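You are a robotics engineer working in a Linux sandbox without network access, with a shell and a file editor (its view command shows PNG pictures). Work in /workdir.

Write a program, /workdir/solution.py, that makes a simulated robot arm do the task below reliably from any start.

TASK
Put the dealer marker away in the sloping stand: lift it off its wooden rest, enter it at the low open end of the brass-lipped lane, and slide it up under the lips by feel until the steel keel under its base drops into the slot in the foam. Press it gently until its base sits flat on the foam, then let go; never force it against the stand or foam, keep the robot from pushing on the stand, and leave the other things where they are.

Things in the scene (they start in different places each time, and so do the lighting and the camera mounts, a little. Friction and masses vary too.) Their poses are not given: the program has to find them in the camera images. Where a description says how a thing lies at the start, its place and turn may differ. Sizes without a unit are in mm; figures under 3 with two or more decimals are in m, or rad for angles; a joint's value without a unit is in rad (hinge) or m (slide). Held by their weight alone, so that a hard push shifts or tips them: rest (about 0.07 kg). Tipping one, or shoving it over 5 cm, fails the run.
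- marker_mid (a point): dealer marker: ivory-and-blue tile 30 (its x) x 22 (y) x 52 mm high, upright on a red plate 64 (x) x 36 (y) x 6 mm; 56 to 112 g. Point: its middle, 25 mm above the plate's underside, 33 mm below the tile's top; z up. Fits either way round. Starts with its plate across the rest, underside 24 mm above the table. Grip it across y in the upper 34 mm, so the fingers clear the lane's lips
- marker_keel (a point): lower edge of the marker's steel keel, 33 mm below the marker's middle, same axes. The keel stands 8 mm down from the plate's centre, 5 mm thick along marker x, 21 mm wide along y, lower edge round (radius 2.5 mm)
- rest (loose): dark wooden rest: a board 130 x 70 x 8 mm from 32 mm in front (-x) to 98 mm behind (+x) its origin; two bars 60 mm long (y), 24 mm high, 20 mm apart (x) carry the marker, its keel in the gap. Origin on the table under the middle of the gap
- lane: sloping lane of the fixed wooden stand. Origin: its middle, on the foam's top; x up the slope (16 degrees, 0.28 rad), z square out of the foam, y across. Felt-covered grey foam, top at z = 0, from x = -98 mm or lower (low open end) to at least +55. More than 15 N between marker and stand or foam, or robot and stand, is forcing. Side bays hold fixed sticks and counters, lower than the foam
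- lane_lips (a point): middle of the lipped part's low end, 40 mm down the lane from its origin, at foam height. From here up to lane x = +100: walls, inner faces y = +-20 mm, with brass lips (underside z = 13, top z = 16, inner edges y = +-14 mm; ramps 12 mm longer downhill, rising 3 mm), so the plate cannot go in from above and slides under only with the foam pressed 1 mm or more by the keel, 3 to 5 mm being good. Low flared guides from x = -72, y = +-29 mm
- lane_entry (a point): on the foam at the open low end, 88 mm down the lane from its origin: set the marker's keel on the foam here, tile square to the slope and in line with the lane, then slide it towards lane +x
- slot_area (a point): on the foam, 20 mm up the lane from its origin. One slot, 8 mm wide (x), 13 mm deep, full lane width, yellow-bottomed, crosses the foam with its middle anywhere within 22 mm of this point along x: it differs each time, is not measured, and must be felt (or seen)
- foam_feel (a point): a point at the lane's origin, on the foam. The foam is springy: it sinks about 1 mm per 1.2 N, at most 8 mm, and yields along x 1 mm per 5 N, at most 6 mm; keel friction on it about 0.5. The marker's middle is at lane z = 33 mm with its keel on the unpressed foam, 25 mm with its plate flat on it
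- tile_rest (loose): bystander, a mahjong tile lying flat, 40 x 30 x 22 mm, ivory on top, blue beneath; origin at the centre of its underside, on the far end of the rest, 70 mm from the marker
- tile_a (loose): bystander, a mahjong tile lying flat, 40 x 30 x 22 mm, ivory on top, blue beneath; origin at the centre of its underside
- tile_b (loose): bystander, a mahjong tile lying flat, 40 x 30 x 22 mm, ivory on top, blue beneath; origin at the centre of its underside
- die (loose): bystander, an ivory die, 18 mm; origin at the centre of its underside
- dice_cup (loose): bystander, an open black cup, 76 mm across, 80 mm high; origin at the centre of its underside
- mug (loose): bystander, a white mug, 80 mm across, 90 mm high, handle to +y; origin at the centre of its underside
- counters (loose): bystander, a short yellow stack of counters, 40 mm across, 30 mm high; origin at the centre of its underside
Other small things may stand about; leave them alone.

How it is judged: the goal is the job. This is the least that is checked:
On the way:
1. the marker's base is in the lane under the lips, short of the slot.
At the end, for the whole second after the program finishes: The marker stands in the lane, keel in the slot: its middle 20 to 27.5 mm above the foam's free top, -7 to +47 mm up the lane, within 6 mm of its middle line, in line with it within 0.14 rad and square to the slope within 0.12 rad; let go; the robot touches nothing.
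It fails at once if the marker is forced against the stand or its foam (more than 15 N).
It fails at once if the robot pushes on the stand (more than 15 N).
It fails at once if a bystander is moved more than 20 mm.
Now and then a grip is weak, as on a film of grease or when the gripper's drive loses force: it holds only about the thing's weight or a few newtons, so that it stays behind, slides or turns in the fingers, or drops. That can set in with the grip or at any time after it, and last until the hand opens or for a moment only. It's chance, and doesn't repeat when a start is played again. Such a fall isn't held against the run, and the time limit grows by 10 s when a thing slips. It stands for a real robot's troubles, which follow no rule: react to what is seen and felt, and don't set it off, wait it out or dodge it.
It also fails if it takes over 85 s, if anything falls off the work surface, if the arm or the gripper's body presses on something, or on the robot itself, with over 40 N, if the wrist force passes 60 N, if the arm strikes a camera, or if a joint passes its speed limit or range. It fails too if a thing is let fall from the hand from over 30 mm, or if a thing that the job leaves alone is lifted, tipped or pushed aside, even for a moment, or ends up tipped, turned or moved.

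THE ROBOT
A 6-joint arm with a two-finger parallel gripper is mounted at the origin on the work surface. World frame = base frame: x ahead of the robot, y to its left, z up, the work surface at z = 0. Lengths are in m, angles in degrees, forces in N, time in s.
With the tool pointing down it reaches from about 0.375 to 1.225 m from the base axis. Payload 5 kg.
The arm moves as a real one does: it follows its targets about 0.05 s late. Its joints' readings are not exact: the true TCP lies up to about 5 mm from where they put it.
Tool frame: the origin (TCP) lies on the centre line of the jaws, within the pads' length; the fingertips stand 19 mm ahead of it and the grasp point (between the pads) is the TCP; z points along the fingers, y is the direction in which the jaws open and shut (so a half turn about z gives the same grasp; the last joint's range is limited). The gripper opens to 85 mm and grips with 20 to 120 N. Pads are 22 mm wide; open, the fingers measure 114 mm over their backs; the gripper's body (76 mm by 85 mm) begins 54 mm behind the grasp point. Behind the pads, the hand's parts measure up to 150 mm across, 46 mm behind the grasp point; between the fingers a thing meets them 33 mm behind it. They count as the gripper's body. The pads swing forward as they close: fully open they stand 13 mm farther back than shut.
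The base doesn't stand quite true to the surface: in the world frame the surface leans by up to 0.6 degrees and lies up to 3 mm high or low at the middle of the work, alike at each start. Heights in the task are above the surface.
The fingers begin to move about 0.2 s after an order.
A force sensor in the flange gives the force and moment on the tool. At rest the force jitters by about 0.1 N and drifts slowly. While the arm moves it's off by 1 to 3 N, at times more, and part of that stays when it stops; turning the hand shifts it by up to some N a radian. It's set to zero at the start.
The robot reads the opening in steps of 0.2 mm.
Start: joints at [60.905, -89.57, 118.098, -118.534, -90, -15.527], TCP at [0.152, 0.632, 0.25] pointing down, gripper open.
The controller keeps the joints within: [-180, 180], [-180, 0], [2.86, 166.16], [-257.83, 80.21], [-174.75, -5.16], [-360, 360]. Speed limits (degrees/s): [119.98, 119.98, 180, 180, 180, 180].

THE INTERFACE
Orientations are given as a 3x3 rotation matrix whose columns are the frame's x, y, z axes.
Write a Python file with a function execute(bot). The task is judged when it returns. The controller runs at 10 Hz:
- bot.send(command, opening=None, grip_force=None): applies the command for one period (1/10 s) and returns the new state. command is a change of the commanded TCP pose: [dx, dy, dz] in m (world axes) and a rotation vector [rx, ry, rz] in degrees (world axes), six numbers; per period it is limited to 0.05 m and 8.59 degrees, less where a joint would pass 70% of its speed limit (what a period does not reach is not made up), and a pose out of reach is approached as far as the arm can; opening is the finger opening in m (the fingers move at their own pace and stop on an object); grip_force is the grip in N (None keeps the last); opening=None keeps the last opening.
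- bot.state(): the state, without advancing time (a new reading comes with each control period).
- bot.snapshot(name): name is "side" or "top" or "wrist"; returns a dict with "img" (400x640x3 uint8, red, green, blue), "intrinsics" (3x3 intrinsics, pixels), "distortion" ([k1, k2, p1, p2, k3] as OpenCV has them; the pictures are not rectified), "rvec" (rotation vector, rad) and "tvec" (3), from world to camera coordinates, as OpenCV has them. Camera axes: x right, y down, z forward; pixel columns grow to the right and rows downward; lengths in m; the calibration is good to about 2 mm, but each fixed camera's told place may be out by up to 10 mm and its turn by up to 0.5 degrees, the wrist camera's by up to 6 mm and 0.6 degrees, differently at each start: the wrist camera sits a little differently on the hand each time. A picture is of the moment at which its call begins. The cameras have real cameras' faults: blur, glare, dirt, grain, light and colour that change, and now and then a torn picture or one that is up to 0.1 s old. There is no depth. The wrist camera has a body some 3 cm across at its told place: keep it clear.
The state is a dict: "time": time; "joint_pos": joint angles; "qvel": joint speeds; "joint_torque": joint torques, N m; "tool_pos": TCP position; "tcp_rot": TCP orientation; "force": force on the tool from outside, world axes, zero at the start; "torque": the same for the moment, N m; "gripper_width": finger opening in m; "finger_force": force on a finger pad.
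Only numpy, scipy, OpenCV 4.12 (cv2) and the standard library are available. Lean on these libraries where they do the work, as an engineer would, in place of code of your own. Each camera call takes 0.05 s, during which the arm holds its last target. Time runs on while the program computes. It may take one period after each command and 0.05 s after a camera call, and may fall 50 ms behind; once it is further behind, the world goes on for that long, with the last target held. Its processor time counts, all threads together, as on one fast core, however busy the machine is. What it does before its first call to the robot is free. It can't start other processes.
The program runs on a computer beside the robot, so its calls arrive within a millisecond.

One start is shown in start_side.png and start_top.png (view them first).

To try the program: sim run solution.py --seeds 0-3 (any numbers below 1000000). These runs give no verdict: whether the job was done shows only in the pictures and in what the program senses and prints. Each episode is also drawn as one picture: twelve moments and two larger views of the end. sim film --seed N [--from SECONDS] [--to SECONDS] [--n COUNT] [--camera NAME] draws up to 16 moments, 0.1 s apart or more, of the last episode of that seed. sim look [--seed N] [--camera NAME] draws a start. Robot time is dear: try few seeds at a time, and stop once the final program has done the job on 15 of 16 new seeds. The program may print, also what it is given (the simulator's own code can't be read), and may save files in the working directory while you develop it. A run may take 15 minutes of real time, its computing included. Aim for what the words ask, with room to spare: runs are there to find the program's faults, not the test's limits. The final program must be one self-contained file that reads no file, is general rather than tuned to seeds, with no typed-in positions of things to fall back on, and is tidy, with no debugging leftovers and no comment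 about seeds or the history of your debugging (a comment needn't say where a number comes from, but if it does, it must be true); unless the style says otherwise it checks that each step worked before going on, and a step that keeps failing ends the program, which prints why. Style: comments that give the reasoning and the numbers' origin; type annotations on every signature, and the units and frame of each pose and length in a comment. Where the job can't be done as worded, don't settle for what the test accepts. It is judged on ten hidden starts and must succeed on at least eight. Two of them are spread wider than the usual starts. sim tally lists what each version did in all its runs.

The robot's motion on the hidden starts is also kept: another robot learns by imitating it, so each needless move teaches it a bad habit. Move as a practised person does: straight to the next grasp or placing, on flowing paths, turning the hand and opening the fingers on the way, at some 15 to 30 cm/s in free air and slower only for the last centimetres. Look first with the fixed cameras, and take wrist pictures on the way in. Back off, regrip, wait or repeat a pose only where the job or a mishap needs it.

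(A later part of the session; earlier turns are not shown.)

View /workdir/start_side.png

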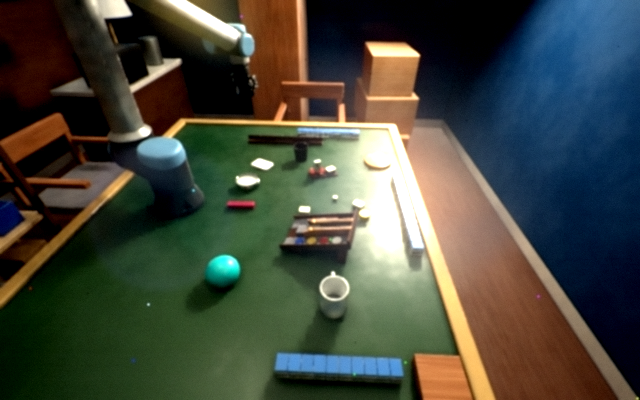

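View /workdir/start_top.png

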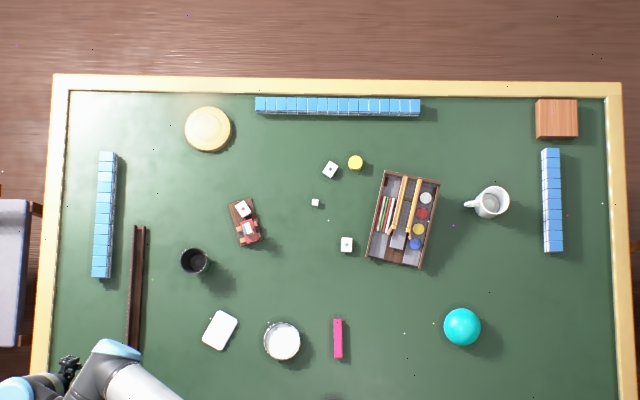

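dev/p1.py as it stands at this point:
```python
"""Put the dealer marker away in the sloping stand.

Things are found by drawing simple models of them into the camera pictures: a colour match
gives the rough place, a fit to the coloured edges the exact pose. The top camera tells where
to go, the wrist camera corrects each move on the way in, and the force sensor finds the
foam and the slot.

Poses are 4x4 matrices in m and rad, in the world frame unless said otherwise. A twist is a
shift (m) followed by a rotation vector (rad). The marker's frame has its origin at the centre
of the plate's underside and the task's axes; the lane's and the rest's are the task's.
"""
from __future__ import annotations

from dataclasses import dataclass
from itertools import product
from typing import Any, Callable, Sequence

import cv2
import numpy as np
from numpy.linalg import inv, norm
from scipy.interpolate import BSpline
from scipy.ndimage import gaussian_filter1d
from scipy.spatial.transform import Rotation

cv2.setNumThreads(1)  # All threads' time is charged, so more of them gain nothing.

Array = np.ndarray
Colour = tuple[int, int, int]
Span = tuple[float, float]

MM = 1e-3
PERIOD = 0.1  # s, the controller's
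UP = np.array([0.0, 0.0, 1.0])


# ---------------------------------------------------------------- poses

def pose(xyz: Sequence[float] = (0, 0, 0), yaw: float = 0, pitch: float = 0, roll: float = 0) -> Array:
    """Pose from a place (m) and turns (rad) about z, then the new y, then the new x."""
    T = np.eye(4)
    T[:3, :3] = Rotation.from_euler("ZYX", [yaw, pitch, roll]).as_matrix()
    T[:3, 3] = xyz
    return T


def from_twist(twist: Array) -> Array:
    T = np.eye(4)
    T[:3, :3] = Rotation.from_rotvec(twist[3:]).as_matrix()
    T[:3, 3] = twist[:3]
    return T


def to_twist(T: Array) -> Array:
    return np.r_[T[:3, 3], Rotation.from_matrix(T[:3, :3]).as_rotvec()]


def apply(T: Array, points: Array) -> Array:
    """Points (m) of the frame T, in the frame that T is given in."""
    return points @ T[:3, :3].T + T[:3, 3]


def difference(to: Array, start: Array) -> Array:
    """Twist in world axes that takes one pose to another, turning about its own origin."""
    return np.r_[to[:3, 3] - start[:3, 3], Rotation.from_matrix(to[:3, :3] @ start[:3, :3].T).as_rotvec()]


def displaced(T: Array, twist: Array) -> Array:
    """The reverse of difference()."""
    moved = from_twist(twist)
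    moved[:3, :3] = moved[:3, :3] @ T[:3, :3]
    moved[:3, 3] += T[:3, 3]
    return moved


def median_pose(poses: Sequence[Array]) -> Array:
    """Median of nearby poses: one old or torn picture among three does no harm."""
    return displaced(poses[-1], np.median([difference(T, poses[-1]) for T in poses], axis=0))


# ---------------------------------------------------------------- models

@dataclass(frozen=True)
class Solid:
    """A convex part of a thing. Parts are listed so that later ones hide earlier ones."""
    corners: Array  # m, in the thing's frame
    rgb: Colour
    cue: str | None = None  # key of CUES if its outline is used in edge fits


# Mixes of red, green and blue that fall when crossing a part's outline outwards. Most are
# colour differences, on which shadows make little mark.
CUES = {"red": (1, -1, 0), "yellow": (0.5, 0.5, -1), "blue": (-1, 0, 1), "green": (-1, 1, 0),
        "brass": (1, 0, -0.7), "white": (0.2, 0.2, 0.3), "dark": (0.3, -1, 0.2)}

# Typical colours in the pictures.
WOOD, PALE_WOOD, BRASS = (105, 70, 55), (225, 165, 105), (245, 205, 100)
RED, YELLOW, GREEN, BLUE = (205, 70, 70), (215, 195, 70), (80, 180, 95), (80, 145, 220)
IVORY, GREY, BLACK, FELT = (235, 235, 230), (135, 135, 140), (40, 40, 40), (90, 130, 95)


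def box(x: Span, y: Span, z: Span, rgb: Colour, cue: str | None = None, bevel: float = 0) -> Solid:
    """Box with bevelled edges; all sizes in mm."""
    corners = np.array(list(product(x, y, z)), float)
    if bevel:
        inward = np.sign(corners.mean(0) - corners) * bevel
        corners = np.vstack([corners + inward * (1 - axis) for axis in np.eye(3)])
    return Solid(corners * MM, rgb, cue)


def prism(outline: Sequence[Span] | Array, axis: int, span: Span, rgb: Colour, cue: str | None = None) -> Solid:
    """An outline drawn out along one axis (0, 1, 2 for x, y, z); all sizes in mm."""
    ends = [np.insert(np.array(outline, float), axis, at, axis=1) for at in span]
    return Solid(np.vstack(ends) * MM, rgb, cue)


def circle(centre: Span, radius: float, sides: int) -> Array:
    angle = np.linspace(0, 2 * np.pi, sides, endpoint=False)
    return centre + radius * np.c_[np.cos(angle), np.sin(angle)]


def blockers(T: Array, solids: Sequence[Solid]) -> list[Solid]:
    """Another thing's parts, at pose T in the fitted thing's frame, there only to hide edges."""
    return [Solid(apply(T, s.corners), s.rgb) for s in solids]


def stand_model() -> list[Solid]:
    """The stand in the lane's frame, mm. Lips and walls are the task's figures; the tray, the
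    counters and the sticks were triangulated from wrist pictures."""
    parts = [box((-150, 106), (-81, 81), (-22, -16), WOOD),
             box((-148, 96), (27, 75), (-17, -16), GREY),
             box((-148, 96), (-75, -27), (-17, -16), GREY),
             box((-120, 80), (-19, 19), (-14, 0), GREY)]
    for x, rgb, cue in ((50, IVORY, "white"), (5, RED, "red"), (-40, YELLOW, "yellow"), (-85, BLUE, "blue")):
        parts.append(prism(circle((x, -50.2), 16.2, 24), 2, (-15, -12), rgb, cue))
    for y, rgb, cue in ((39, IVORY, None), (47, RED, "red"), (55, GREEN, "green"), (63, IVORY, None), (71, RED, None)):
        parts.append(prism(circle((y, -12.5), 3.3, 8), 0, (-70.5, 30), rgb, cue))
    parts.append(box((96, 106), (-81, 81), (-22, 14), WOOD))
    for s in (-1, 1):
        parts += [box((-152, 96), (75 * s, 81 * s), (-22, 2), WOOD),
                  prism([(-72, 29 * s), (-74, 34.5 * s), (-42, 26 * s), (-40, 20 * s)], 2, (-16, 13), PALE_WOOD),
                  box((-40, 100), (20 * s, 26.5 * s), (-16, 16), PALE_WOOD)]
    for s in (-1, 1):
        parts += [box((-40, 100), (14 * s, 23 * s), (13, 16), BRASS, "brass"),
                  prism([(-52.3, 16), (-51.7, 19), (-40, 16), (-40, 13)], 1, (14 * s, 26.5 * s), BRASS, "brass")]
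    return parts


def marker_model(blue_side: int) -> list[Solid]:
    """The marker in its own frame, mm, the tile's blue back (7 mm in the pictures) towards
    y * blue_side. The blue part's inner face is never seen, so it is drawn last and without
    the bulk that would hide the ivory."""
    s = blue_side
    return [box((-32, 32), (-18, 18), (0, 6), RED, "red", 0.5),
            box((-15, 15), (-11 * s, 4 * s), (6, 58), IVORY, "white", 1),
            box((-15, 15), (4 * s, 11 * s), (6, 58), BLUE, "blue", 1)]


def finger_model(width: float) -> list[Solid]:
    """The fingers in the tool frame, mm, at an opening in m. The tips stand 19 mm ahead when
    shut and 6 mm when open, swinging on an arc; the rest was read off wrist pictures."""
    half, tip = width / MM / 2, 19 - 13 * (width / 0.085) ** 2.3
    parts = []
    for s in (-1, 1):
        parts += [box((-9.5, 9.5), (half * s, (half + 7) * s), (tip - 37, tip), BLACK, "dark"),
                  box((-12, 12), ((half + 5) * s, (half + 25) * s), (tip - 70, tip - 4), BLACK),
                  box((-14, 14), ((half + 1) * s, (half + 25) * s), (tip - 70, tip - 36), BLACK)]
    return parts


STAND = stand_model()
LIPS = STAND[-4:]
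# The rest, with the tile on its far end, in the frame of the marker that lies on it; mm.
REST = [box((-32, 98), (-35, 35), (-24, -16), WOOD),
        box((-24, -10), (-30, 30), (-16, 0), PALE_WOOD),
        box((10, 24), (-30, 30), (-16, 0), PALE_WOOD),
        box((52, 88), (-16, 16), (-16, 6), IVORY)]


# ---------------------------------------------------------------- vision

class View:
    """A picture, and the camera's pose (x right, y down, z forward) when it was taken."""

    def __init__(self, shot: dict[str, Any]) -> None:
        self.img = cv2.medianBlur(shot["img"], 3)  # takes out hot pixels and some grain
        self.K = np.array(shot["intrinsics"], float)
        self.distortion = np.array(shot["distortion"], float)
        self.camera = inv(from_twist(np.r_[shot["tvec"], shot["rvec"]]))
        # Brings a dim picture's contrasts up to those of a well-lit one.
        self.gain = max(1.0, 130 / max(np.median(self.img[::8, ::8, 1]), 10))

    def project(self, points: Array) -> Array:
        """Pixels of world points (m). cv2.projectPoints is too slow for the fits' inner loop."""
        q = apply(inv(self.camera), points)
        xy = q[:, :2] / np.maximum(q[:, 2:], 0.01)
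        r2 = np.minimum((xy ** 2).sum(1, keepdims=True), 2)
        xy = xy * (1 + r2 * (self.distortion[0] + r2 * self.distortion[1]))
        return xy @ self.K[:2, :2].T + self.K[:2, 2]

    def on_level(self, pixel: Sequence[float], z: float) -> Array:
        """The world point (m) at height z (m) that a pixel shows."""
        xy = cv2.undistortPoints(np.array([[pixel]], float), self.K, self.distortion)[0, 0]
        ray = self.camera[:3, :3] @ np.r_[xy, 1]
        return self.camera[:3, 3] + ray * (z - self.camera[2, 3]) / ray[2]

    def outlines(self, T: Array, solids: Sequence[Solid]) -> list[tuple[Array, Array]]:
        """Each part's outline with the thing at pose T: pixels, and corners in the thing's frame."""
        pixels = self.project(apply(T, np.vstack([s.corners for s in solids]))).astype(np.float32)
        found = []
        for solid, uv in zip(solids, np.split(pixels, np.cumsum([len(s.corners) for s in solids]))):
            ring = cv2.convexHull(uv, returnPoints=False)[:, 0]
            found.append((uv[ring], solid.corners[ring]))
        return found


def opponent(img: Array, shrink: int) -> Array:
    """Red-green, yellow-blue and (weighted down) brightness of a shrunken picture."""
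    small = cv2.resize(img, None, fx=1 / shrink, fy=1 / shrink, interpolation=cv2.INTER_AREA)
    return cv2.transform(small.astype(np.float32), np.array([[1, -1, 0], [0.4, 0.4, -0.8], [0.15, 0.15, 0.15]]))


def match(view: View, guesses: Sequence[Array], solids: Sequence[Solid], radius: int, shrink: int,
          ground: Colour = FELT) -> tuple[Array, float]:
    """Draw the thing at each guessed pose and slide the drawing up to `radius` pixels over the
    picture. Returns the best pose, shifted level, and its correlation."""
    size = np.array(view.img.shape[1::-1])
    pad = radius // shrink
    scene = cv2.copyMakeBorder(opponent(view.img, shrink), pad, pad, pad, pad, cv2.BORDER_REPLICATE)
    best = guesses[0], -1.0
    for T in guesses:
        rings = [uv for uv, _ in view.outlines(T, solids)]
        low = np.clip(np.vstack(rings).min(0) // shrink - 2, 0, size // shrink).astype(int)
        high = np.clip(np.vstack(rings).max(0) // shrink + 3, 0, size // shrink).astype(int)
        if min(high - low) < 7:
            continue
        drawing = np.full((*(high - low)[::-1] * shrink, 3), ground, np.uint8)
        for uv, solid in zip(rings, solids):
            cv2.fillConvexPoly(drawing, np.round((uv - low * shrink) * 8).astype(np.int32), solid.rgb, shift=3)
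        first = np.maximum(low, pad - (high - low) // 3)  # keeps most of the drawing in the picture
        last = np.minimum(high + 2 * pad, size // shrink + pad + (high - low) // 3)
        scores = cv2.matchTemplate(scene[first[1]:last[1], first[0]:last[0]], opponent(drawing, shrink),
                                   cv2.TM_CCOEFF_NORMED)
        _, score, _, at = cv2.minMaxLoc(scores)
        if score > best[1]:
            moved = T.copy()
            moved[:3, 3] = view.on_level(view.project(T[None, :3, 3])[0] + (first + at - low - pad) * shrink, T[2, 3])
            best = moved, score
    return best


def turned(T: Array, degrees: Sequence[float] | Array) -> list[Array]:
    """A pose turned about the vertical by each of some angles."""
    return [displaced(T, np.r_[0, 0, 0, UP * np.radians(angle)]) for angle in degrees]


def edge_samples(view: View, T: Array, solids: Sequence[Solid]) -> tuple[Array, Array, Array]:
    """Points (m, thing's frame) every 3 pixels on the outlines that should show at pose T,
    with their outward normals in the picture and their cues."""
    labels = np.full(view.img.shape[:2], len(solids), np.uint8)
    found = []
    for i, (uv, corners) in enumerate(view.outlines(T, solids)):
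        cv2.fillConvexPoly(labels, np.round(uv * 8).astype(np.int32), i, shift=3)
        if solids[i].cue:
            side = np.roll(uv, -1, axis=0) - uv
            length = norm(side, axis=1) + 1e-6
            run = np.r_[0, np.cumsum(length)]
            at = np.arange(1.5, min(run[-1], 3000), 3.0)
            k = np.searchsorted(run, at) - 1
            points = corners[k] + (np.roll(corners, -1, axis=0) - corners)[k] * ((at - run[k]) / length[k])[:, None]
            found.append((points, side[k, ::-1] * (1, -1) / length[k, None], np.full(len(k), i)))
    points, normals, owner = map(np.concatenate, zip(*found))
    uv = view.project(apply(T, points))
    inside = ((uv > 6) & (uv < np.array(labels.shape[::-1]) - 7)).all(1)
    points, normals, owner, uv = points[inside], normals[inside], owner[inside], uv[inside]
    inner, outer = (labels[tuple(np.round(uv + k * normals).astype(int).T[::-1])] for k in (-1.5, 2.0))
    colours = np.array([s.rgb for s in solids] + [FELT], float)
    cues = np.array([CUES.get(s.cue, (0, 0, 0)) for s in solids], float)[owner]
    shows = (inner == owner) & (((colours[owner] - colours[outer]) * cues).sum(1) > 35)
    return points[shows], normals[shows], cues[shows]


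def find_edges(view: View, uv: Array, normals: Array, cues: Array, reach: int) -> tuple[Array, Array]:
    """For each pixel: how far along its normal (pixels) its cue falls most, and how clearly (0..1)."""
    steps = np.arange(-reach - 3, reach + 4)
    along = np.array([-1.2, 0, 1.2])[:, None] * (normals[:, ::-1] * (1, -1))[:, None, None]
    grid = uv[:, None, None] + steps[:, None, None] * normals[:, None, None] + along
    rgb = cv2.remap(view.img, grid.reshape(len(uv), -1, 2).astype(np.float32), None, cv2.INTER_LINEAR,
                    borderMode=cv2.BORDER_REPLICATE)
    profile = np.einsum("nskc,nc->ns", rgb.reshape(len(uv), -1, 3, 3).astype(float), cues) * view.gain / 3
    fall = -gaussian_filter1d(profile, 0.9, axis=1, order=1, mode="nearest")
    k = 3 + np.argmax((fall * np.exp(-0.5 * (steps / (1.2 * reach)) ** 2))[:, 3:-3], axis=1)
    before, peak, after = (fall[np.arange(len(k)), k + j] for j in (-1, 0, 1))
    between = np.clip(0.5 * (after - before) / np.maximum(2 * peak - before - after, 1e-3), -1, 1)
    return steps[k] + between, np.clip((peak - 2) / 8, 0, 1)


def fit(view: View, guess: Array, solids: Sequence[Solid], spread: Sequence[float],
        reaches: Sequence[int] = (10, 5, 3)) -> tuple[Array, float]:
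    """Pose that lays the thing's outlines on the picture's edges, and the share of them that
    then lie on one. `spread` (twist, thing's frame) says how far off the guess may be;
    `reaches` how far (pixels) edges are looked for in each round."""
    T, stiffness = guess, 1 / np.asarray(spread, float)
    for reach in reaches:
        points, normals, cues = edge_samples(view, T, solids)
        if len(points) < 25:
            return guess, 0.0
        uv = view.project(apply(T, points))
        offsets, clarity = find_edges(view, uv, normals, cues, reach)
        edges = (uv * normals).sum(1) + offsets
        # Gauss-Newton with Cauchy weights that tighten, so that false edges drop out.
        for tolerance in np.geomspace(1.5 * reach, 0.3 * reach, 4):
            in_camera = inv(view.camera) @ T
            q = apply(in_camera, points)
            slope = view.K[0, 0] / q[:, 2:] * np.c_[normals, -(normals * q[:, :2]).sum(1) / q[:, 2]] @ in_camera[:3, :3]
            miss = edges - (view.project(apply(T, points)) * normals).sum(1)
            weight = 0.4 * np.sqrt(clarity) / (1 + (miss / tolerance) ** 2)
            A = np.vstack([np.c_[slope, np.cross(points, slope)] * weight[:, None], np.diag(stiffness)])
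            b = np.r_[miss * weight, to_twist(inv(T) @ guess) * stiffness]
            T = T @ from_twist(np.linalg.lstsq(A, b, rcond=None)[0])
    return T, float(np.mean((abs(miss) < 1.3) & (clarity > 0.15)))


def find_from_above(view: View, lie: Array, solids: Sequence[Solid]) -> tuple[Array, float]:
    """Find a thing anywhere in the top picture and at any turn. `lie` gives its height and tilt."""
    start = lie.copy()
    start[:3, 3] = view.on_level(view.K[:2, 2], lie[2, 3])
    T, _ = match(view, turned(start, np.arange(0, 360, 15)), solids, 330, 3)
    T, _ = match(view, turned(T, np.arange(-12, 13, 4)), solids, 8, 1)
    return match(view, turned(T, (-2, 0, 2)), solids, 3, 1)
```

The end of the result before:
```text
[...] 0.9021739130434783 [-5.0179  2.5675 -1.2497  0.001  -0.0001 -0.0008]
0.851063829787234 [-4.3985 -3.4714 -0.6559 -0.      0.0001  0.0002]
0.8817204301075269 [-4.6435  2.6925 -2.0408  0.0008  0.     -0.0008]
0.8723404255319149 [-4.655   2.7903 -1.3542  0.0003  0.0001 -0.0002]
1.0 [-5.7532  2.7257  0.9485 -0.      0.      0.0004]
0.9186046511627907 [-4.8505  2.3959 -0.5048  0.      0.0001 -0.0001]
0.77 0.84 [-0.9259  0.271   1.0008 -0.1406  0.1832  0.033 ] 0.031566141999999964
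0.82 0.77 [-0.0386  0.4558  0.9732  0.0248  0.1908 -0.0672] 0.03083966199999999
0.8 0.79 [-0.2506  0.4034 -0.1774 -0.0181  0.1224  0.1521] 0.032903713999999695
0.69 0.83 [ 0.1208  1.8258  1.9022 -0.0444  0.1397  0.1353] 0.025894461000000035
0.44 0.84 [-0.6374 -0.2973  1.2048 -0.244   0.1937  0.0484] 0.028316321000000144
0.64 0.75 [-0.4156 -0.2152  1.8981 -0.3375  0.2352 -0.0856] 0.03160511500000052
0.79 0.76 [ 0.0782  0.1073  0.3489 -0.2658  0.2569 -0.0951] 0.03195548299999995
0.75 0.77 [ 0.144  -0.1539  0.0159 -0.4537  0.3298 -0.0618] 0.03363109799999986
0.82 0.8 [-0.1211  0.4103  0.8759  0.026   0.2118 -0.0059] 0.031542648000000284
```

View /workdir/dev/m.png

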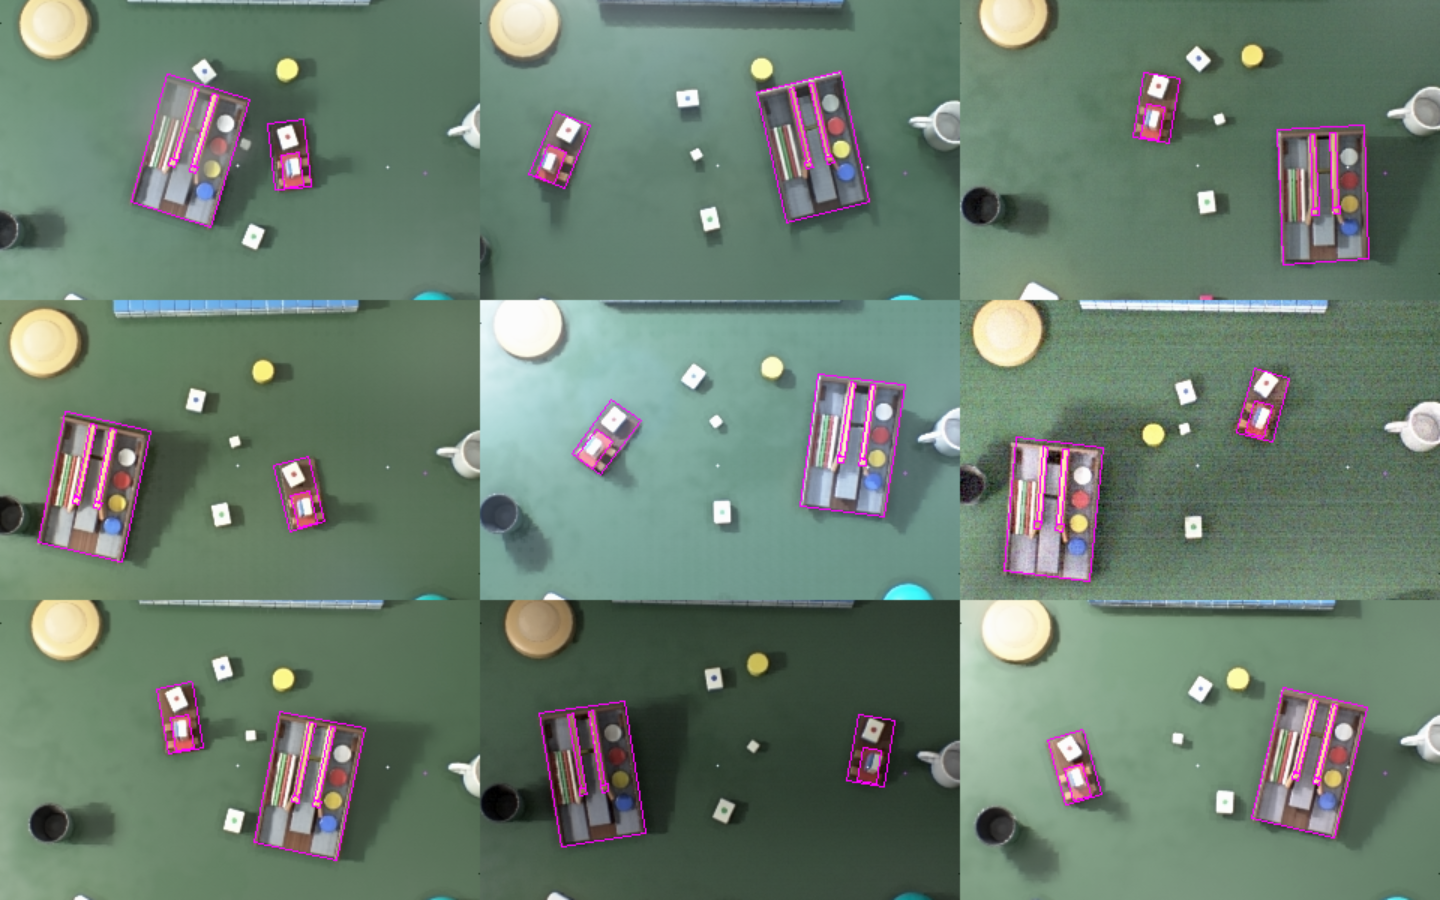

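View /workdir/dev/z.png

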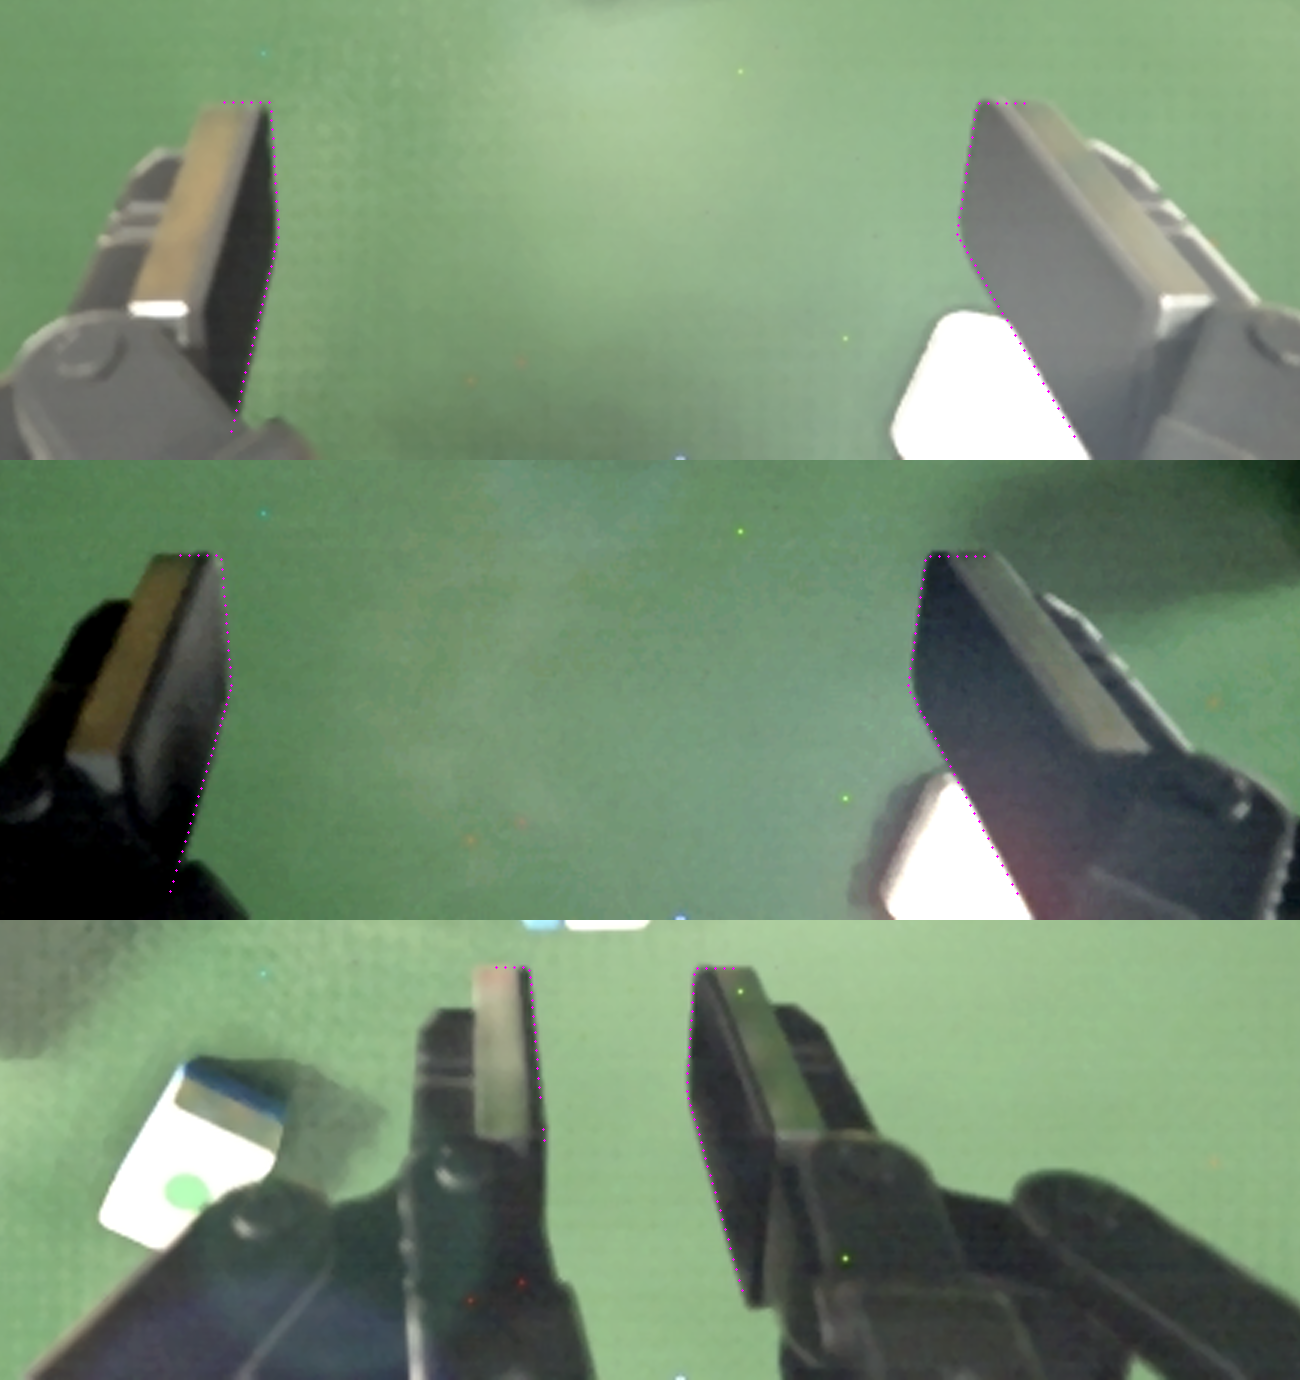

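```bash
cd /workdir/dev; python3 - <<'E'
s=open('p1.py').read()
a=s.index("def marker_model(");b=s.index("def finger_model(")
s=s[:a]+'''def marker_model(eye: Array) -> list[Solid]:
    """The marker in its own frame, mm, ordered for a camera at `eye` (m, same frame).
    The tile's blue back is 7 mm thick in the pictures."""
    plate = box((-32, 32), (-18, 18), (0, 6), RED, "red", 0.5)
    ivory = box((-15, 15), (-11, 4), (6, 58), IVORY, "white", 1)
    blue = box((-15, 15), (4, 11), (6, 58), BLUE, "blue", 1)
    tile = [ivory, blue] if eye[1] > 4 * MM else [blue, ivory]
    return [plate] + tile if eye[2] > 6 * MM else tile + [plate]


'''+s[b:]
s=s.replace('''    def outlines(self''','''    def eye(self, T: Array) -> Array:
        """The camera's place (m) in the frame T."""
        return apply(inv(T), self.camera[:3, 3])

    def outlines(self''')
open('p1.py','w').write(s)
E
cat > p2.py <<'E'


def find_slot(view: View, lane: Array) -> float | None:
    """Lane x (m) of the slot's middle. Dark wall or yellow bottom, the slot has far less blue
    than the grey foam on both sides of it, which a shadow's single edge has not."""
    x = np.arange(-14, 54.1, 0.5) * MM
    grid = np.array([(at, y, 0) for at in x for y in np.arange(-8, 8.1, 2) * MM])
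    uv = view.project(apply(lane, grid)).astype(np.float32).reshape(len(x), -1, 2)
    blue = np.log(cv2.remap(view.img[..., 2], uv, None, cv2.INTER_LINEAR).mean(1) * view.gain + 15)
    shown = ((uv > 1) & (uv < np.array(view.img.shape[1::-1]) - 2)).all((1, 2))
    middles = np.arange(17, len(x) - 17)  # in steps of 0.5 mm, so the slot's edges are 8 to each side
    depth = np.array([min(blue[k - 16:k - 8].mean(), blue[k + 9:k + 17].mean()) - blue[k - 7:k + 8].mean()
                      if shown[k - 16:k + 17].all() else 0 for k in middles])
    return float(x[middles[depth.argmax()]]) if depth.max() > 0.3 else None


# ---------------------------------------------------------------- the arm

class Failure(Exception):
    """The job cannot go on."""


class Slip(Exception):
    """The marker is not in the fingers as it should be."""


FREE_SPEED = 0.28  # m/s
TURN_SPEED = 1.1  # rad/s, well inside the controller's 1.5
ACCELERATION = 0.7  # m/s^2


def plan(start: Array, end: Array, via: Sequence[Array], turn: Span) -> list[tuple[Array, float]]:
    """One pose per period along a smooth path that rounds the points `via` (m), each with the
    way (m) still to go. The hand turns within the shares `turn` of the way."""
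    points = np.array([start[:3, 3], *via, end[:3, 3]])
    degree = min(3, len(points) - 1)
    knots = np.r_[[0] * degree, np.linspace(0, 1, len(points) - degree + 1), [1] * degree]
    path = BSpline(knots, points, degree)(np.linspace(0, 1, 400))
    ds = norm(np.diff(path, axis=0), axis=1) + 1e-7
    way = np.r_[0, np.cumsum(ds)]
    rotation = difference(end, start)[3:]
    share = np.clip((way / way[-1] - turn[0]) / (turn[1] - turn[0]), 0, 1)
    share = share ** 2 * (3 - 2 * share)
    bend = norm(np.gradient(np.gradient(path, way, axis=0), way, axis=0), axis=1)
    speed = np.minimum.reduce([np.full(len(way), FREE_SPEED),
                               TURN_SPEED / (norm(rotation) * np.gradient(share, way) + 1e-6),
                               np.sqrt(ACCELERATION / (bend + 1e-6)),
                               0.03 + 3.5 * (way[-1] - way)])  # slower for the last centimetres
    speed[[0, -1]] = 0
    for order in (range(len(ds)), range(len(ds))[::-1]):
        for k in order:
            slowest = min(speed[k:k + 2])
            speed[k:k + 2] = np.minimum(speed[k:k + 2], np.sqrt(slowest ** 2 + 2 * ACCELERATION * ds[k]))
    times = np.r_[0, np.cumsum(2 * ds / (speed[1:] + speed[:-1]))]
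    ticks = np.linspace(0, times[-1], int(times[-1] / PERIOD) + 2)[1:]
    table = np.c_[path - path[0], share[:, None] * rotation, way[-1] - way]
    rows = np.array([np.interp(ticks, times, column) for column in table.T]).T
    return [(displaced(start, row[:6]), row[6]) for row in rows]


class Arm:
    """The robot, driven by whole poses instead of changes of pose."""

    def __init__(self, bot: Any) -> None:
        self.bot = bot
        self.state = bot.state()
        self.target = self.tool()  # the TCP pose last commanded
        self.opening: float | None = None  # m, sent with the next command
        self.mount = np.eye(4)  # the wrist camera's true pose in the tool frame
        self.told_mount = np.eye(4)  # and its told one

    def tool(self) -> Array:
        """The TCP's pose as the joints tell it."""
        T = pose(self.state["tool_pos"])
        T[:3, :3] = self.state["tcp_rot"]
        return T

    @property
    def width(self) -> float:
        """The fingers' opening, m."""
        return self.state["gripper_width"]

    def step(self, target: Array | None = None) -> None:
        """One period towards a TCP pose, or holding the last one."""
        target = self.target if target is None else target
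        change = difference(target, self.target)
        self.state = self.bot.send(np.r_[change[:3], np.degrees(change[3:])], self.opening, GRIP_FORCE)
        self.target = target

    def look(self) -> tuple[View, Array]:
        """A wrist picture, and the TCP's pose that goes with it."""
        view = View(self.bot.snapshot("wrist"))
        tool = view.camera @ inv(self.told_mount)
        view.camera = tool @ self.mount
        return view, tool

    def calibrate(self) -> None:
        """Find the wrist camera's true place from where it sees the fingertips. Its turn of up to
        0.6 degrees is taken as a shift, which is right at the fingers, where it matters."""
        for _ in range(3):
            view = View(self.bot.snapshot("wrist"))
            self.mount = self.told_mount = inv(self.tool()) @ view.camera
            fingers = finger_model(self.width)
            seen, quality = fit(view, self.tool(), fingers, [5 * MM] * 3 + [1e-4] * 3, (22, 12, 6, 3))
            print('calib',quality,to_twist(inv(self.tool())@seen)[:3]*1e3)#DBG
            if quality > 0.55:
                self.mount = inv(seen) @ view.camera
                return
        print("The fingertips do not show clearly; using the wrist camera's told place.")

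    def travel(self, goal: Callable[[], Array], via: Sequence[Array] = (), turn: Span = (0, 1),
               watch: Callable[[float], None] | None = None) -> None:
        """Move the TCP to goal(). watch(way to go, m) is called each period and may change the
        goal; the change is blended in without stopping."""
        end = goal()
        path = plan(self.target, end, via, turn)
        eased = correction = np.zeros(6)
        for T, to_go in path + [path[-1]] * 10:
            wanted = difference(goal(), end)
            if to_go < 1e-6 and np.allclose(self.target, displaced(T, wanted), atol=0.4 * MM):
                break
            eased = eased + 0.6 * (wanted - eased)
            correction = correction + 0.7 * (eased - correction) if to_go > 1e-6 else (eased + wanted) / 2
            self.step(displaced(T, correction))
            if watch:
                watch(to_go)


# ---------------------------------------------------------------- the job

SLOPE = 0.28  # rad
LANE_HEIGHT = 0.073  # m, of the lane's origin above the table, triangulated from wrist pictures
REST_HEIGHT = 0.024  # m, of the marker's underside on the rest
KEEL = 8 * MM  # below the plate
ENTRY_X = -88 * MM
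HOVER = 4 * MM  # keel above the foam where the carry ends and feeling begins

# The TCP in the marker's frame. 46 mm up puts the fingertips at 27 mm: 3 mm inside the zone
# to be gripped, 11 mm above the lips at the end.
GRASP = pose((0, 0, 46 * MM), roll=np.pi)
HALF_TURN = pose(yaw=np.pi)
GRIP_FORCE = 80.0  # N; the foam drags 54 mm below the grasp point, which must not turn the tile
OPEN = 0.048  # m: 13 mm clear on each side of the tile, yet narrow beside the neighbours

FOAM_STIFFNESS = 1.2 / MM  # N/m
PRESS = 4 * MM  # the middle of the good 3 to 5 mm


def either_way(T: Array, like: Array) -> Array:
    """A pose or its half turn about its own z, whichever has its x axis nearer to that of `like`."""
    return T if T[:3, 0] @ like[:3, 0] >= 0 else T @ HALF_TURN


def due(marks: list[float], to_go: float) -> bool:
    """Whether the way to go (m) has passed the next of the marks, which is then used up."""
    passed = [mark for mark in marks if to_go <= mark]
    del marks[:len(passed)]
    return bool(passed)


class Job:
    def __init__(self, bot: Any) -> None:
        self.arm = Arm(bot)
        self.arm.calibrate()
        self.marker, self.lane = self.survey()
        self.held = inv(GRASP)  # the marker's pose in the tool frame
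        self.slot: float | None = None  # m, lane x of its middle, once seen
        self.force_zero = np.zeros(3)  # N, world axes

    def survey(self) -> tuple[Array, Array]:
        """Rough poses of the marker and the lane from the top camera."""
        for _ in range(4):
            view = View(self.arm.bot.snapshot("top"))
            marker, marker_score = find_from_above(view, pose(UP * REST_HEIGHT), REST + marker_model(UP))
            lane, lane_score = find_from_above(view, pose(UP * LANE_HEIGHT, pitch=-SLOPE), STAND)
            print('top',marker_score,lane_score,to_twist(marker),to_twist(lane))#DBG
            if min(marker_score, lane_score) > 0.55:
                return marker, lane
        raise Failure("the top camera does not show the marker and the stand")

    # ---- picking up

    def pick(self) -> None:
        """Fly to the marker on its rest, correcting by wrist pictures, and grip it."""
        arm, rough = self.arm, self.marker
        marks, seen = [0.17, 0.11, 0.06, 0.025], []

        def watch(to_go: float) -> None:
            if due(marks, to_go):
                view, tool = arm.look()
                guess = self.marker
                if not seen:
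                    guess, _ = match(view, turned(guess, (-5, 0, 5)), REST + marker_model(view.eye(guess)), 64, 4)
                T, quality = self.fit_marker(view, tool, guess, [0.01, 0.01, 0.005, 0.01, 0.01, 0.1])
                print('pick',round(to_go,3),round(quality,2),to_twist(T)*[1e3,1e3,1e3,57.3,57.3,57.3])#DBG
                if quality > 0.45:
                    seen.append(T)
                    self.marker = median_pose(seen[-3:]) if len(seen) > 2 else T
            if to_go < 0.03 and not seen:
                raise Failure("the wrist camera does not show the marker")
            if to_go < 0.012:
                arm.opening = 0.0  # the fingers start 0.2 s later, as the hand arrives

        arm.opening = OPEN
        at = (self.marker @ GRASP)[:3, 3]
        arm.travel(lambda: self.marker @ GRASP, [at + UP * h for h in (0.15, 0.09, 0.04)], (0, 0.8), watch)
        self.close()
        self.held = inv(arm.target) @ self.marker
        # The top camera's error is much the same at the stand as at the marker.
        self.lane = displaced(self.lane, np.r_[(self.marker - rough)[:2, 3], np.zeros(4)])

    def close(self) -> None:
        arm = self.arm
        arm.opening = 0.0
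        for _ in range(15):
            before = arm.width
            arm.step()
            if arm.width < 0.026 and abs(arm.width - before) < 0.5 * MM:
                break
        if not 0.019 < arm.width < 0.026:
            raise Slip("the fingers missed the tile")

    def fit_marker(self, view: View, tool: Array, guess: Array, spread: Sequence[float],
                   reaches: Sequence[int] = (12, 6, 3)) -> tuple[Array, float]:
        plate, *tile = marker_model(view.eye(guess))
        parts = [plate] + blockers(inv(guess) @ self.lane, LIPS) + tile
        return fit(view, guess, parts + blockers(inv(guess) @ tool, finger_model(self.arm.width)), spread, reaches)

    def check_hold(self, view: View, tool: Array) -> None:
        """Measure the marker's pose in the hand. The pads fix all but its x, z and pitch."""
        T, quality = self.fit_marker(view, tool, tool @ self.held, [0.004, 0.002, 0.004, 0.01, 0.05, 0.015])
        print('hold',round(self.arm.state['time'],2),round(quality,2),to_twist(inv(tool)@T@GRASP)*[1e3,1e3,1e3,57.3,57.3,57.3],self.arm.width,self.arm.state['finger_force'])#DBG
        if quality < 0.4:
            raise Slip("it is not where it was gripped")
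        self.held = inv(tool) @ T

    # ---- carrying

    def in_lane(self, x: float, y: float, z: float) -> Array:
        """The TCP pose that stands the held marker in the lane with its keel at x, y, z (m, lane frame)."""
        return self.lane @ pose((x, y, z + KEEL)) @ inv(self.held)

    def fit_lane(self, view: View, tool: Array, guess: Array) -> tuple[Array, float]:
        marker = tool @ self.held
        hiders = (blockers(inv(guess) @ marker, marker_model(view.eye(marker)))
                  + blockers(inv(guess) @ tool, finger_model(self.arm.width)))
        T, quality = fit(view, guess, STAND + hiders, [0.01, 0.01, 0.01, 0.005, 0.005, 0.05])
        print('lane',round(self.arm.state['time'],2),round(quality,2),to_twist(T)*[1e3,1e3,1e3,57.3,57.3,57.3],find_slot(view,T))#DBG
        return T, quality

    def carry(self) -> None:
        """Lift the marker and bring its keel to just above the lane's entry."""
        arm = self.arm
        start, end = arm.target[:3, 3], self.in_lane(ENTRY_X, 0, HOVER)[:3, 3]
        over = end + 0.065 * self.lane[:3, 2]
        lifted = np.r_[start[:2], over[2]]
        along = (over - lifted) * min(0.06 / norm(over - lifted), 0.35)
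        via = [(start + lifted) / 2, lifted, lifted + along, over - along, over, (over + end) / 2]
        lift_marks, marks, seen = [-0.025], [0.13, 0.085, 0.045, 0.015], []

        def watch(to_go: float) -> None:
            if arm.width < 0.018:
                raise Slip("it fell from the fingers")
            if due(lift_marks, start[2] - arm.tool()[2, 3]):
                self.check_hold(*arm.look())
            elif due(marks, to_go):
                view, tool = arm.look()
                self.check_hold(view, tool)
                guess = self.lane if seen else match(view, [self.lane], STAND, 48, 4)[0]
                T, quality = self.fit_lane(view, tool, guess)
                if quality > 0.45:
                    seen.append(T)
                    self.lane = median_pose(seen[-3:]) if len(seen) > 2 else T
            if to_go < 0.04 and not seen:
                raise Failure("the wrist camera does not show the lane")

        arm.travel(lambda: self.in_lane(ENTRY_X, 0, HOVER), via, (0.15, 0.8), watch)

    # ---- in the lane

    def force(self) -> Array:
        """Force (N) on the marker in the lane's axes."""
        return self.lane[:3, :3].T @ (self.arm.state["force"] - self.force_zero)

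    def insert(self) -> None:
        arm = self.arm
        arm.step()
        view, tool = arm.look()
        self.check_hold(view, tool)
        T, quality = self.fit_lane(view, tool, self.lane)
        if quality > 0.45:
            self.lane = T
        x, y, z = ENTRY_X, 0.0, HOVER
        arm.step(self.in_lane(x, y, z))
        self.force_zero = np.array(arm.state["force"])
        def dbg(): print('  %.2f'%arm.state['time'],np.array([x,y,z])*1e3,self.force().round(1),arm.state['finger_force'])#DBG
        while z > -PRESS and self.force()[2] < 6:
            z = max(z - 2 * MM, -PRESS)
            arm.step(self.in_lane(x, y, z)); dbg()
        arm.step(); dbg()
        held=self.held
        n=0
        while x < 0.045:
            x += (5 if x < (self.slot or 0) - 12*MM else 1.5) * MM
            arm.step(self.in_lane(x, y, z)); dbg()
            f = self.force()
            if norm(f)>10 or (x>-.006 and f[0]<-4.5): break
            n+=1
            if n%6==0:
                view, tool = arm.look()
                self.check_hold(view, tool); self.held=held
                T, quality = self.fit_lane(view, tool, self.lane)
                self.slot = find_slot(view,T) or self.slot
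        x-=2*MM
        arm.step(self.in_lane(x, y, z)); dbg()
        while z>-.012 and self.force()[2]<3.5:
            z-=1*MM
            arm.step(self.in_lane(x, y, z)); dbg()
        arm.step();dbg();arm.opening=OPEN
        for _ in range(5): arm.step();dbg()
        arm.travel(lambda: self.in_lane(x,y,.06))
        view, tool = arm.look()
        T,q=self.fit_marker(view,tool,self.lane@pose((x,0,0)),[.005]*3+[.05]*3)
        L,_=self.fit_lane(view,tool,self.lane)
        print(q,to_twist(inv(L)@T)*[1e3,1e3,1e3,57.3,57.3,57.3])


def execute(bot: Any) -> None:
    try:
        job = Job(bot)
        job.pick()
        job.carry()
        job.insert()
    except (Failure, Slip) as why:
        print(f"Stopped: {why}.")
E
cat > rec.py <<'E'

_execute=execute
def execute(bot):
    import pickle,os,time
    np.set_printoptions(precision=2,suppress=True,linewidth=160)
    class W:
        log=[];shots=[]
        def state(s): return bot.state()
        def send(s,*a,**k):
            r=bot.send(*a,**k);s.log.append((a,r));return r
        def snapshot(s,n):
            r=bot.snapshot(n);s.shots.append((n,r,len(s.log)));return r
    w=W()
    try: _execute(w)
    finally:
        k=round(abs(w.shots[[n for n,_,_ in w.shots].index('top')][1]['tvec'][2])*1e5)
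        print('rec',k)
        pickle.dump((w.log,w.shots),open(f'/workdir/data/r{k}.pkl','wb'))
E
cat p1.py p2.py rec.py > run.py; cd ..; sim run dev/run.py --seeds 0
```

```text
seed 0: ran (15.46 s, 0.21 s of it while the program computed)
  peaks (forces smoothed over 0.04 s; joint_speed as a share of its limit): {'wrist_N': 7.06, 'joint_speed': 0.41}
  printed:
    calib 0.9130434782608695 [-4.98  2.57 -1.25]
    top 0.7724653482437134 0.715189516544342 [ 0.57 -0.09  0.02  0.    0.    0.16] [ 0.62  0.1   0.07 -0.04 -0.28 -0.29]
    pick 0.169 0.79 [575.62 -89.71  29.93   0.02   0.14   8.38]
    pick 0.106 0.79 [575.48 -90.5   29.77   0.11   0.32   8.29]
    pick 0.055 0.81 [575.08 -90.87  28.67   0.29   0.49   9.05]
    pick 0.023 0.78 [574.64 -91.52  27.     0.17   0.4    8.91]
    hold 5.41 0.77 [-0.61 -0.23  4.   -0.03  0.26  0.08] 0.021924000000000003 8.126691430807114
    hold 6.26 0.76 [ 2.63 -0.94 12.3   0.19 -2.05  0.19] 0.019656 84.6174144744873
    lane 6.26 0.54 [620.62 101.1   77.11  -2.73 -15.91 -16.07] 0.0225
    hold 6.51 0.81 [ 0.5  -0.44 15.23  0.26  0.1   0.3 ] 0.019656 84.62582230567932
    lane 6.51 0.62 [620.9  100.57  76.02  -2.71 -15.9  -16.09] 0.022
    hold 6.86 0.8 [-1.   -0.15 16.89  0.37  1.75  0.47] 0.019656 84.62852239608765
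    lane 6.86 0.64 [621.65  99.76  76.12  -2.64 -15.81 -16.51] None
    hold 7.11 0.86 [-2.08  0.12 18.31  0.5   2.83  0.6 ] 0.019656 84.62346196174622
    lane 7.11 0.74 [621.77  99.41  75.98  -2.75 -15.76 -16.57] None
    hold 7.66 0.84 [-3.12  0.44 19.65  0.5   3.44  0.67] 0.019656 84.62419152259827
    lane 7.66 0.77 [621.76  99.23  76.    -2.84 -15.67 -16.66] None
      7.91 [-88.   0.   2.] [0.3 0.1 1.1] 84.62532162666321
      8.01 [-88.   0.   0.] [-0.1 -0.7  0.8] 84.62470293045044
      8.11 [-88.   0.  -2.] [ 0.3 -0.2  0.7] 84.62506771087646
      8.21 [-88.   0.  -4.] [-0.4 -0.3  2.1] 84.6514105796814
      8.31 [-88.   0.  -4.] [-0.2 -0.7  2.5] 84.70924973487854
      8.41 [-83.   0.  -4.] [-1.3 -0.7  2.4] 84.7053587436676
      8.51 [-78.   0.  -4.] [-1.2  0.6  1.8] 84.70402121543884
      8.61 [-73.   0.  -4.] [-1.  -1.2  1.2] 84.70382452011108
      8.71 [-68.   0.  -4.] [-0.5 -1.1  2.4] 84.70484733581543
      8.81 [-63.   0.  -4.] [-0.8 -0.3  1.6] 84.70656037330627
      8.91 [-58.   0.  -4.] [-0.8 -1.   2.1] 84.70610976219177
    hold 8.91 0.8 [-2.44  0.28 18.38  0.64  2.81  1.05] 0.019656 84.70610976219177
    lane 8.91 0.71 [621.88  99.15  75.98  -2.86 -15.58 -16.63] 0.022
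      9.06 [-53.   0.  -4.] [-2.  -1.1  2.2] 84.70872759819031
      9.16 [-48.   0.  -4.] [-0.5 -0.1  2.1] 84.70758318901062
      9.26 [-43.   0.  -4.] [-0.9 -0.6  2.4] 84.70770478248596
      9.36 [-38.   0.  -4.] [-0.8  0.3  1.8] 84.70931768417358
      9.46 [-33.   0.  -4.] [-0.9 -0.8  2.3] 84.70937848091125
      9.56 [-28.   0.  -4.] [-0.7 -0.3  1.9] 84.7090208530426
    hold 9.56 0.77 [-3.36  0.56 19.99  0.45  3.46  1.02] 0.019656 84.7090208530426
    lane 9.56 0.76 [621.55  99.14  76.16  -2.91 -15.55 -16.56] 0.022
      9.71 [-23.   0.  -4.] [-1.8 -0.7  0.6] 84.64267015457153
      9.81 [-18.   0.  -4.] [-1.8 -1.  -1.3] 84.37448501586914
      9.91 [-13.   0.  -4.] [-2.8 -0.6 -2.8] 84.18432712554932
      10.01 [-8.  0. -4.] [-3.6 -0.7 -4.6] 84.01760458946228
      10.11 [-3.  0. -4.] [-2.5 -0.7 -3.8] 84.01605248451233
      10.21 [ 2.  0. -4.] [-3.2 -0.7 -4.2] 84.01508688926697
    hold 10.21 0.79 [-3.22  0.52 19.8   0.52  3.68  1.07] 0.019656 84.01508688926697
    lane 10.21 0.72 [621.38  99.12  75.95  -2.83 -15.63 -16.56] 0.0325
      10.36 [ 7.  0. -4.] [-2.5 -1.6 -3.6] 83.99598956108093
      10.46 [12.  0. -4.] [-2.6 -0.5 -4.6] 83.97743225097656
      10.56 [17.  0. -4.] [-2.5 -0.7 -3.9] 83.97753953933716
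      10.66 [22.  0. -4.] [-0.2 -1.4 -5.2] 84.03430223464966
      10.76 [23.5  0.  -4. ] [-1.8 -1.3 -5.2] 83.93438458442688
      10.86 [25.  0. -4.] [-3.3 -0.9 -4.5] 83.95564556121826
    hold 10.86 0.78 [-2.53  0.25 19.01  0.49  2.95  1.02] 0.019656 83.95564556121826
    lane 10.86 0.67 [621.23  99.08  75.82  -2.82 -15.63 -16.56] None
      11.01 [26.5  0.  -4. ] [-3.1 -0.7 -3.7] 84.0006673336029
      11.11 [28.  0. -4.] [-2.6 -1.2 -4.4] 83.98382306098938
      11.21 [29.5  0.  -4. ] [-2.9 -0.6 -4.6] 83.9829969406128
      11.31 [31.  0. -4.] [-2.8 -1.2 -4.3] 83.98401260375977
      11.41 [32.5  0.  -4. ] [-2.2 -1.3 -4.7] 83.98279309272766
      11.51 [34.  0. -4.] [-2.5 -0.8 -4.9] 83.98305058479309
    hold 11.51 0.8 [-2.89  0.49 19.36  0.62  3.45  1.01] 0.019656 83.98305058479309
    lane 11.51 0.66 [621.03  99.1   75.93  -2.81 -15.63 -16.57] None
      11.66 [35.5  0.  -4. ] [-2.2 -1.  -3.7] 83.9878785610199
      11.76 [37.  0. -4.] [-2.1 -1.  -4.1] 83.98120880126953
      11.86 [38.5  0.  -4. ] [-2.2 -0.8 -4. ] 83.98131251335144
      11.96 [40.  0. -4.] [-1.6 -0.6 -4.7] 83.98162364959717
      12.06 [41.5  0.  -4. ] [-2.1 -0.5 -4.7] 83.98094415664673
      12.16 [43.  0. -4.] [-2.3 -0.5 -4.6] 83.98021459579468
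    hold 12.16 0.79 [-3.06  0.58 19.55  0.62  3.7   0.99] 0.019656 83.98021459579468
    lane 12.16 0.66 [620.9   99.1   76.47  -2.81 -15.64 -16.57] None
      12.31 [44.5  0.  -4. ] [-2.5 -0.7 -4.1] 83.98471355438232
      12.41 [46.  0. -4.] [-3.1 -0.6 -4.3] 83.97817611694336
      12.51 [44.  0. -4.] [ 1.3  0.5 -4.1] 84.06733274459839
      12.61 [44.  0. -5.] [0.6 0.1 1.4] 84.73911881446838
      12.71 [44.  0. -6.] [ 0.3 -0.4  3.8] 85.04064559936523
      12.81 [44.  0. -6.] [0.4 0.3 4.2] 85.1012921333313
      12.91 [44.  0. -6.] [ 0.2 -0.6  4.1] 85.09356737136841
      13.01 [44.  0. -6.] [ 0.5 -0.5  4.2] 85.09290933609009
      13.11 [44.  0. -6.] [0.3 0.1 1.2] 0.0
      13.21 [44.  0. -6.] [ 0.4 -0.1  1.4] 0.0
      13.31 [44.  0. -6.] [ 0.4 -0.   1.3] 0.0
    lane 14.11 0.74 [620.83  99.65  76.17  -2.82 -15.61 -16.6 ] None
    0.8560606060606061 [44.35  0.84  5.44  0.54 -0.37  0.1 ]
    rec 185660
seed 0 drawn, picture: /workdir/pics/film_4_0.png
1 run
```

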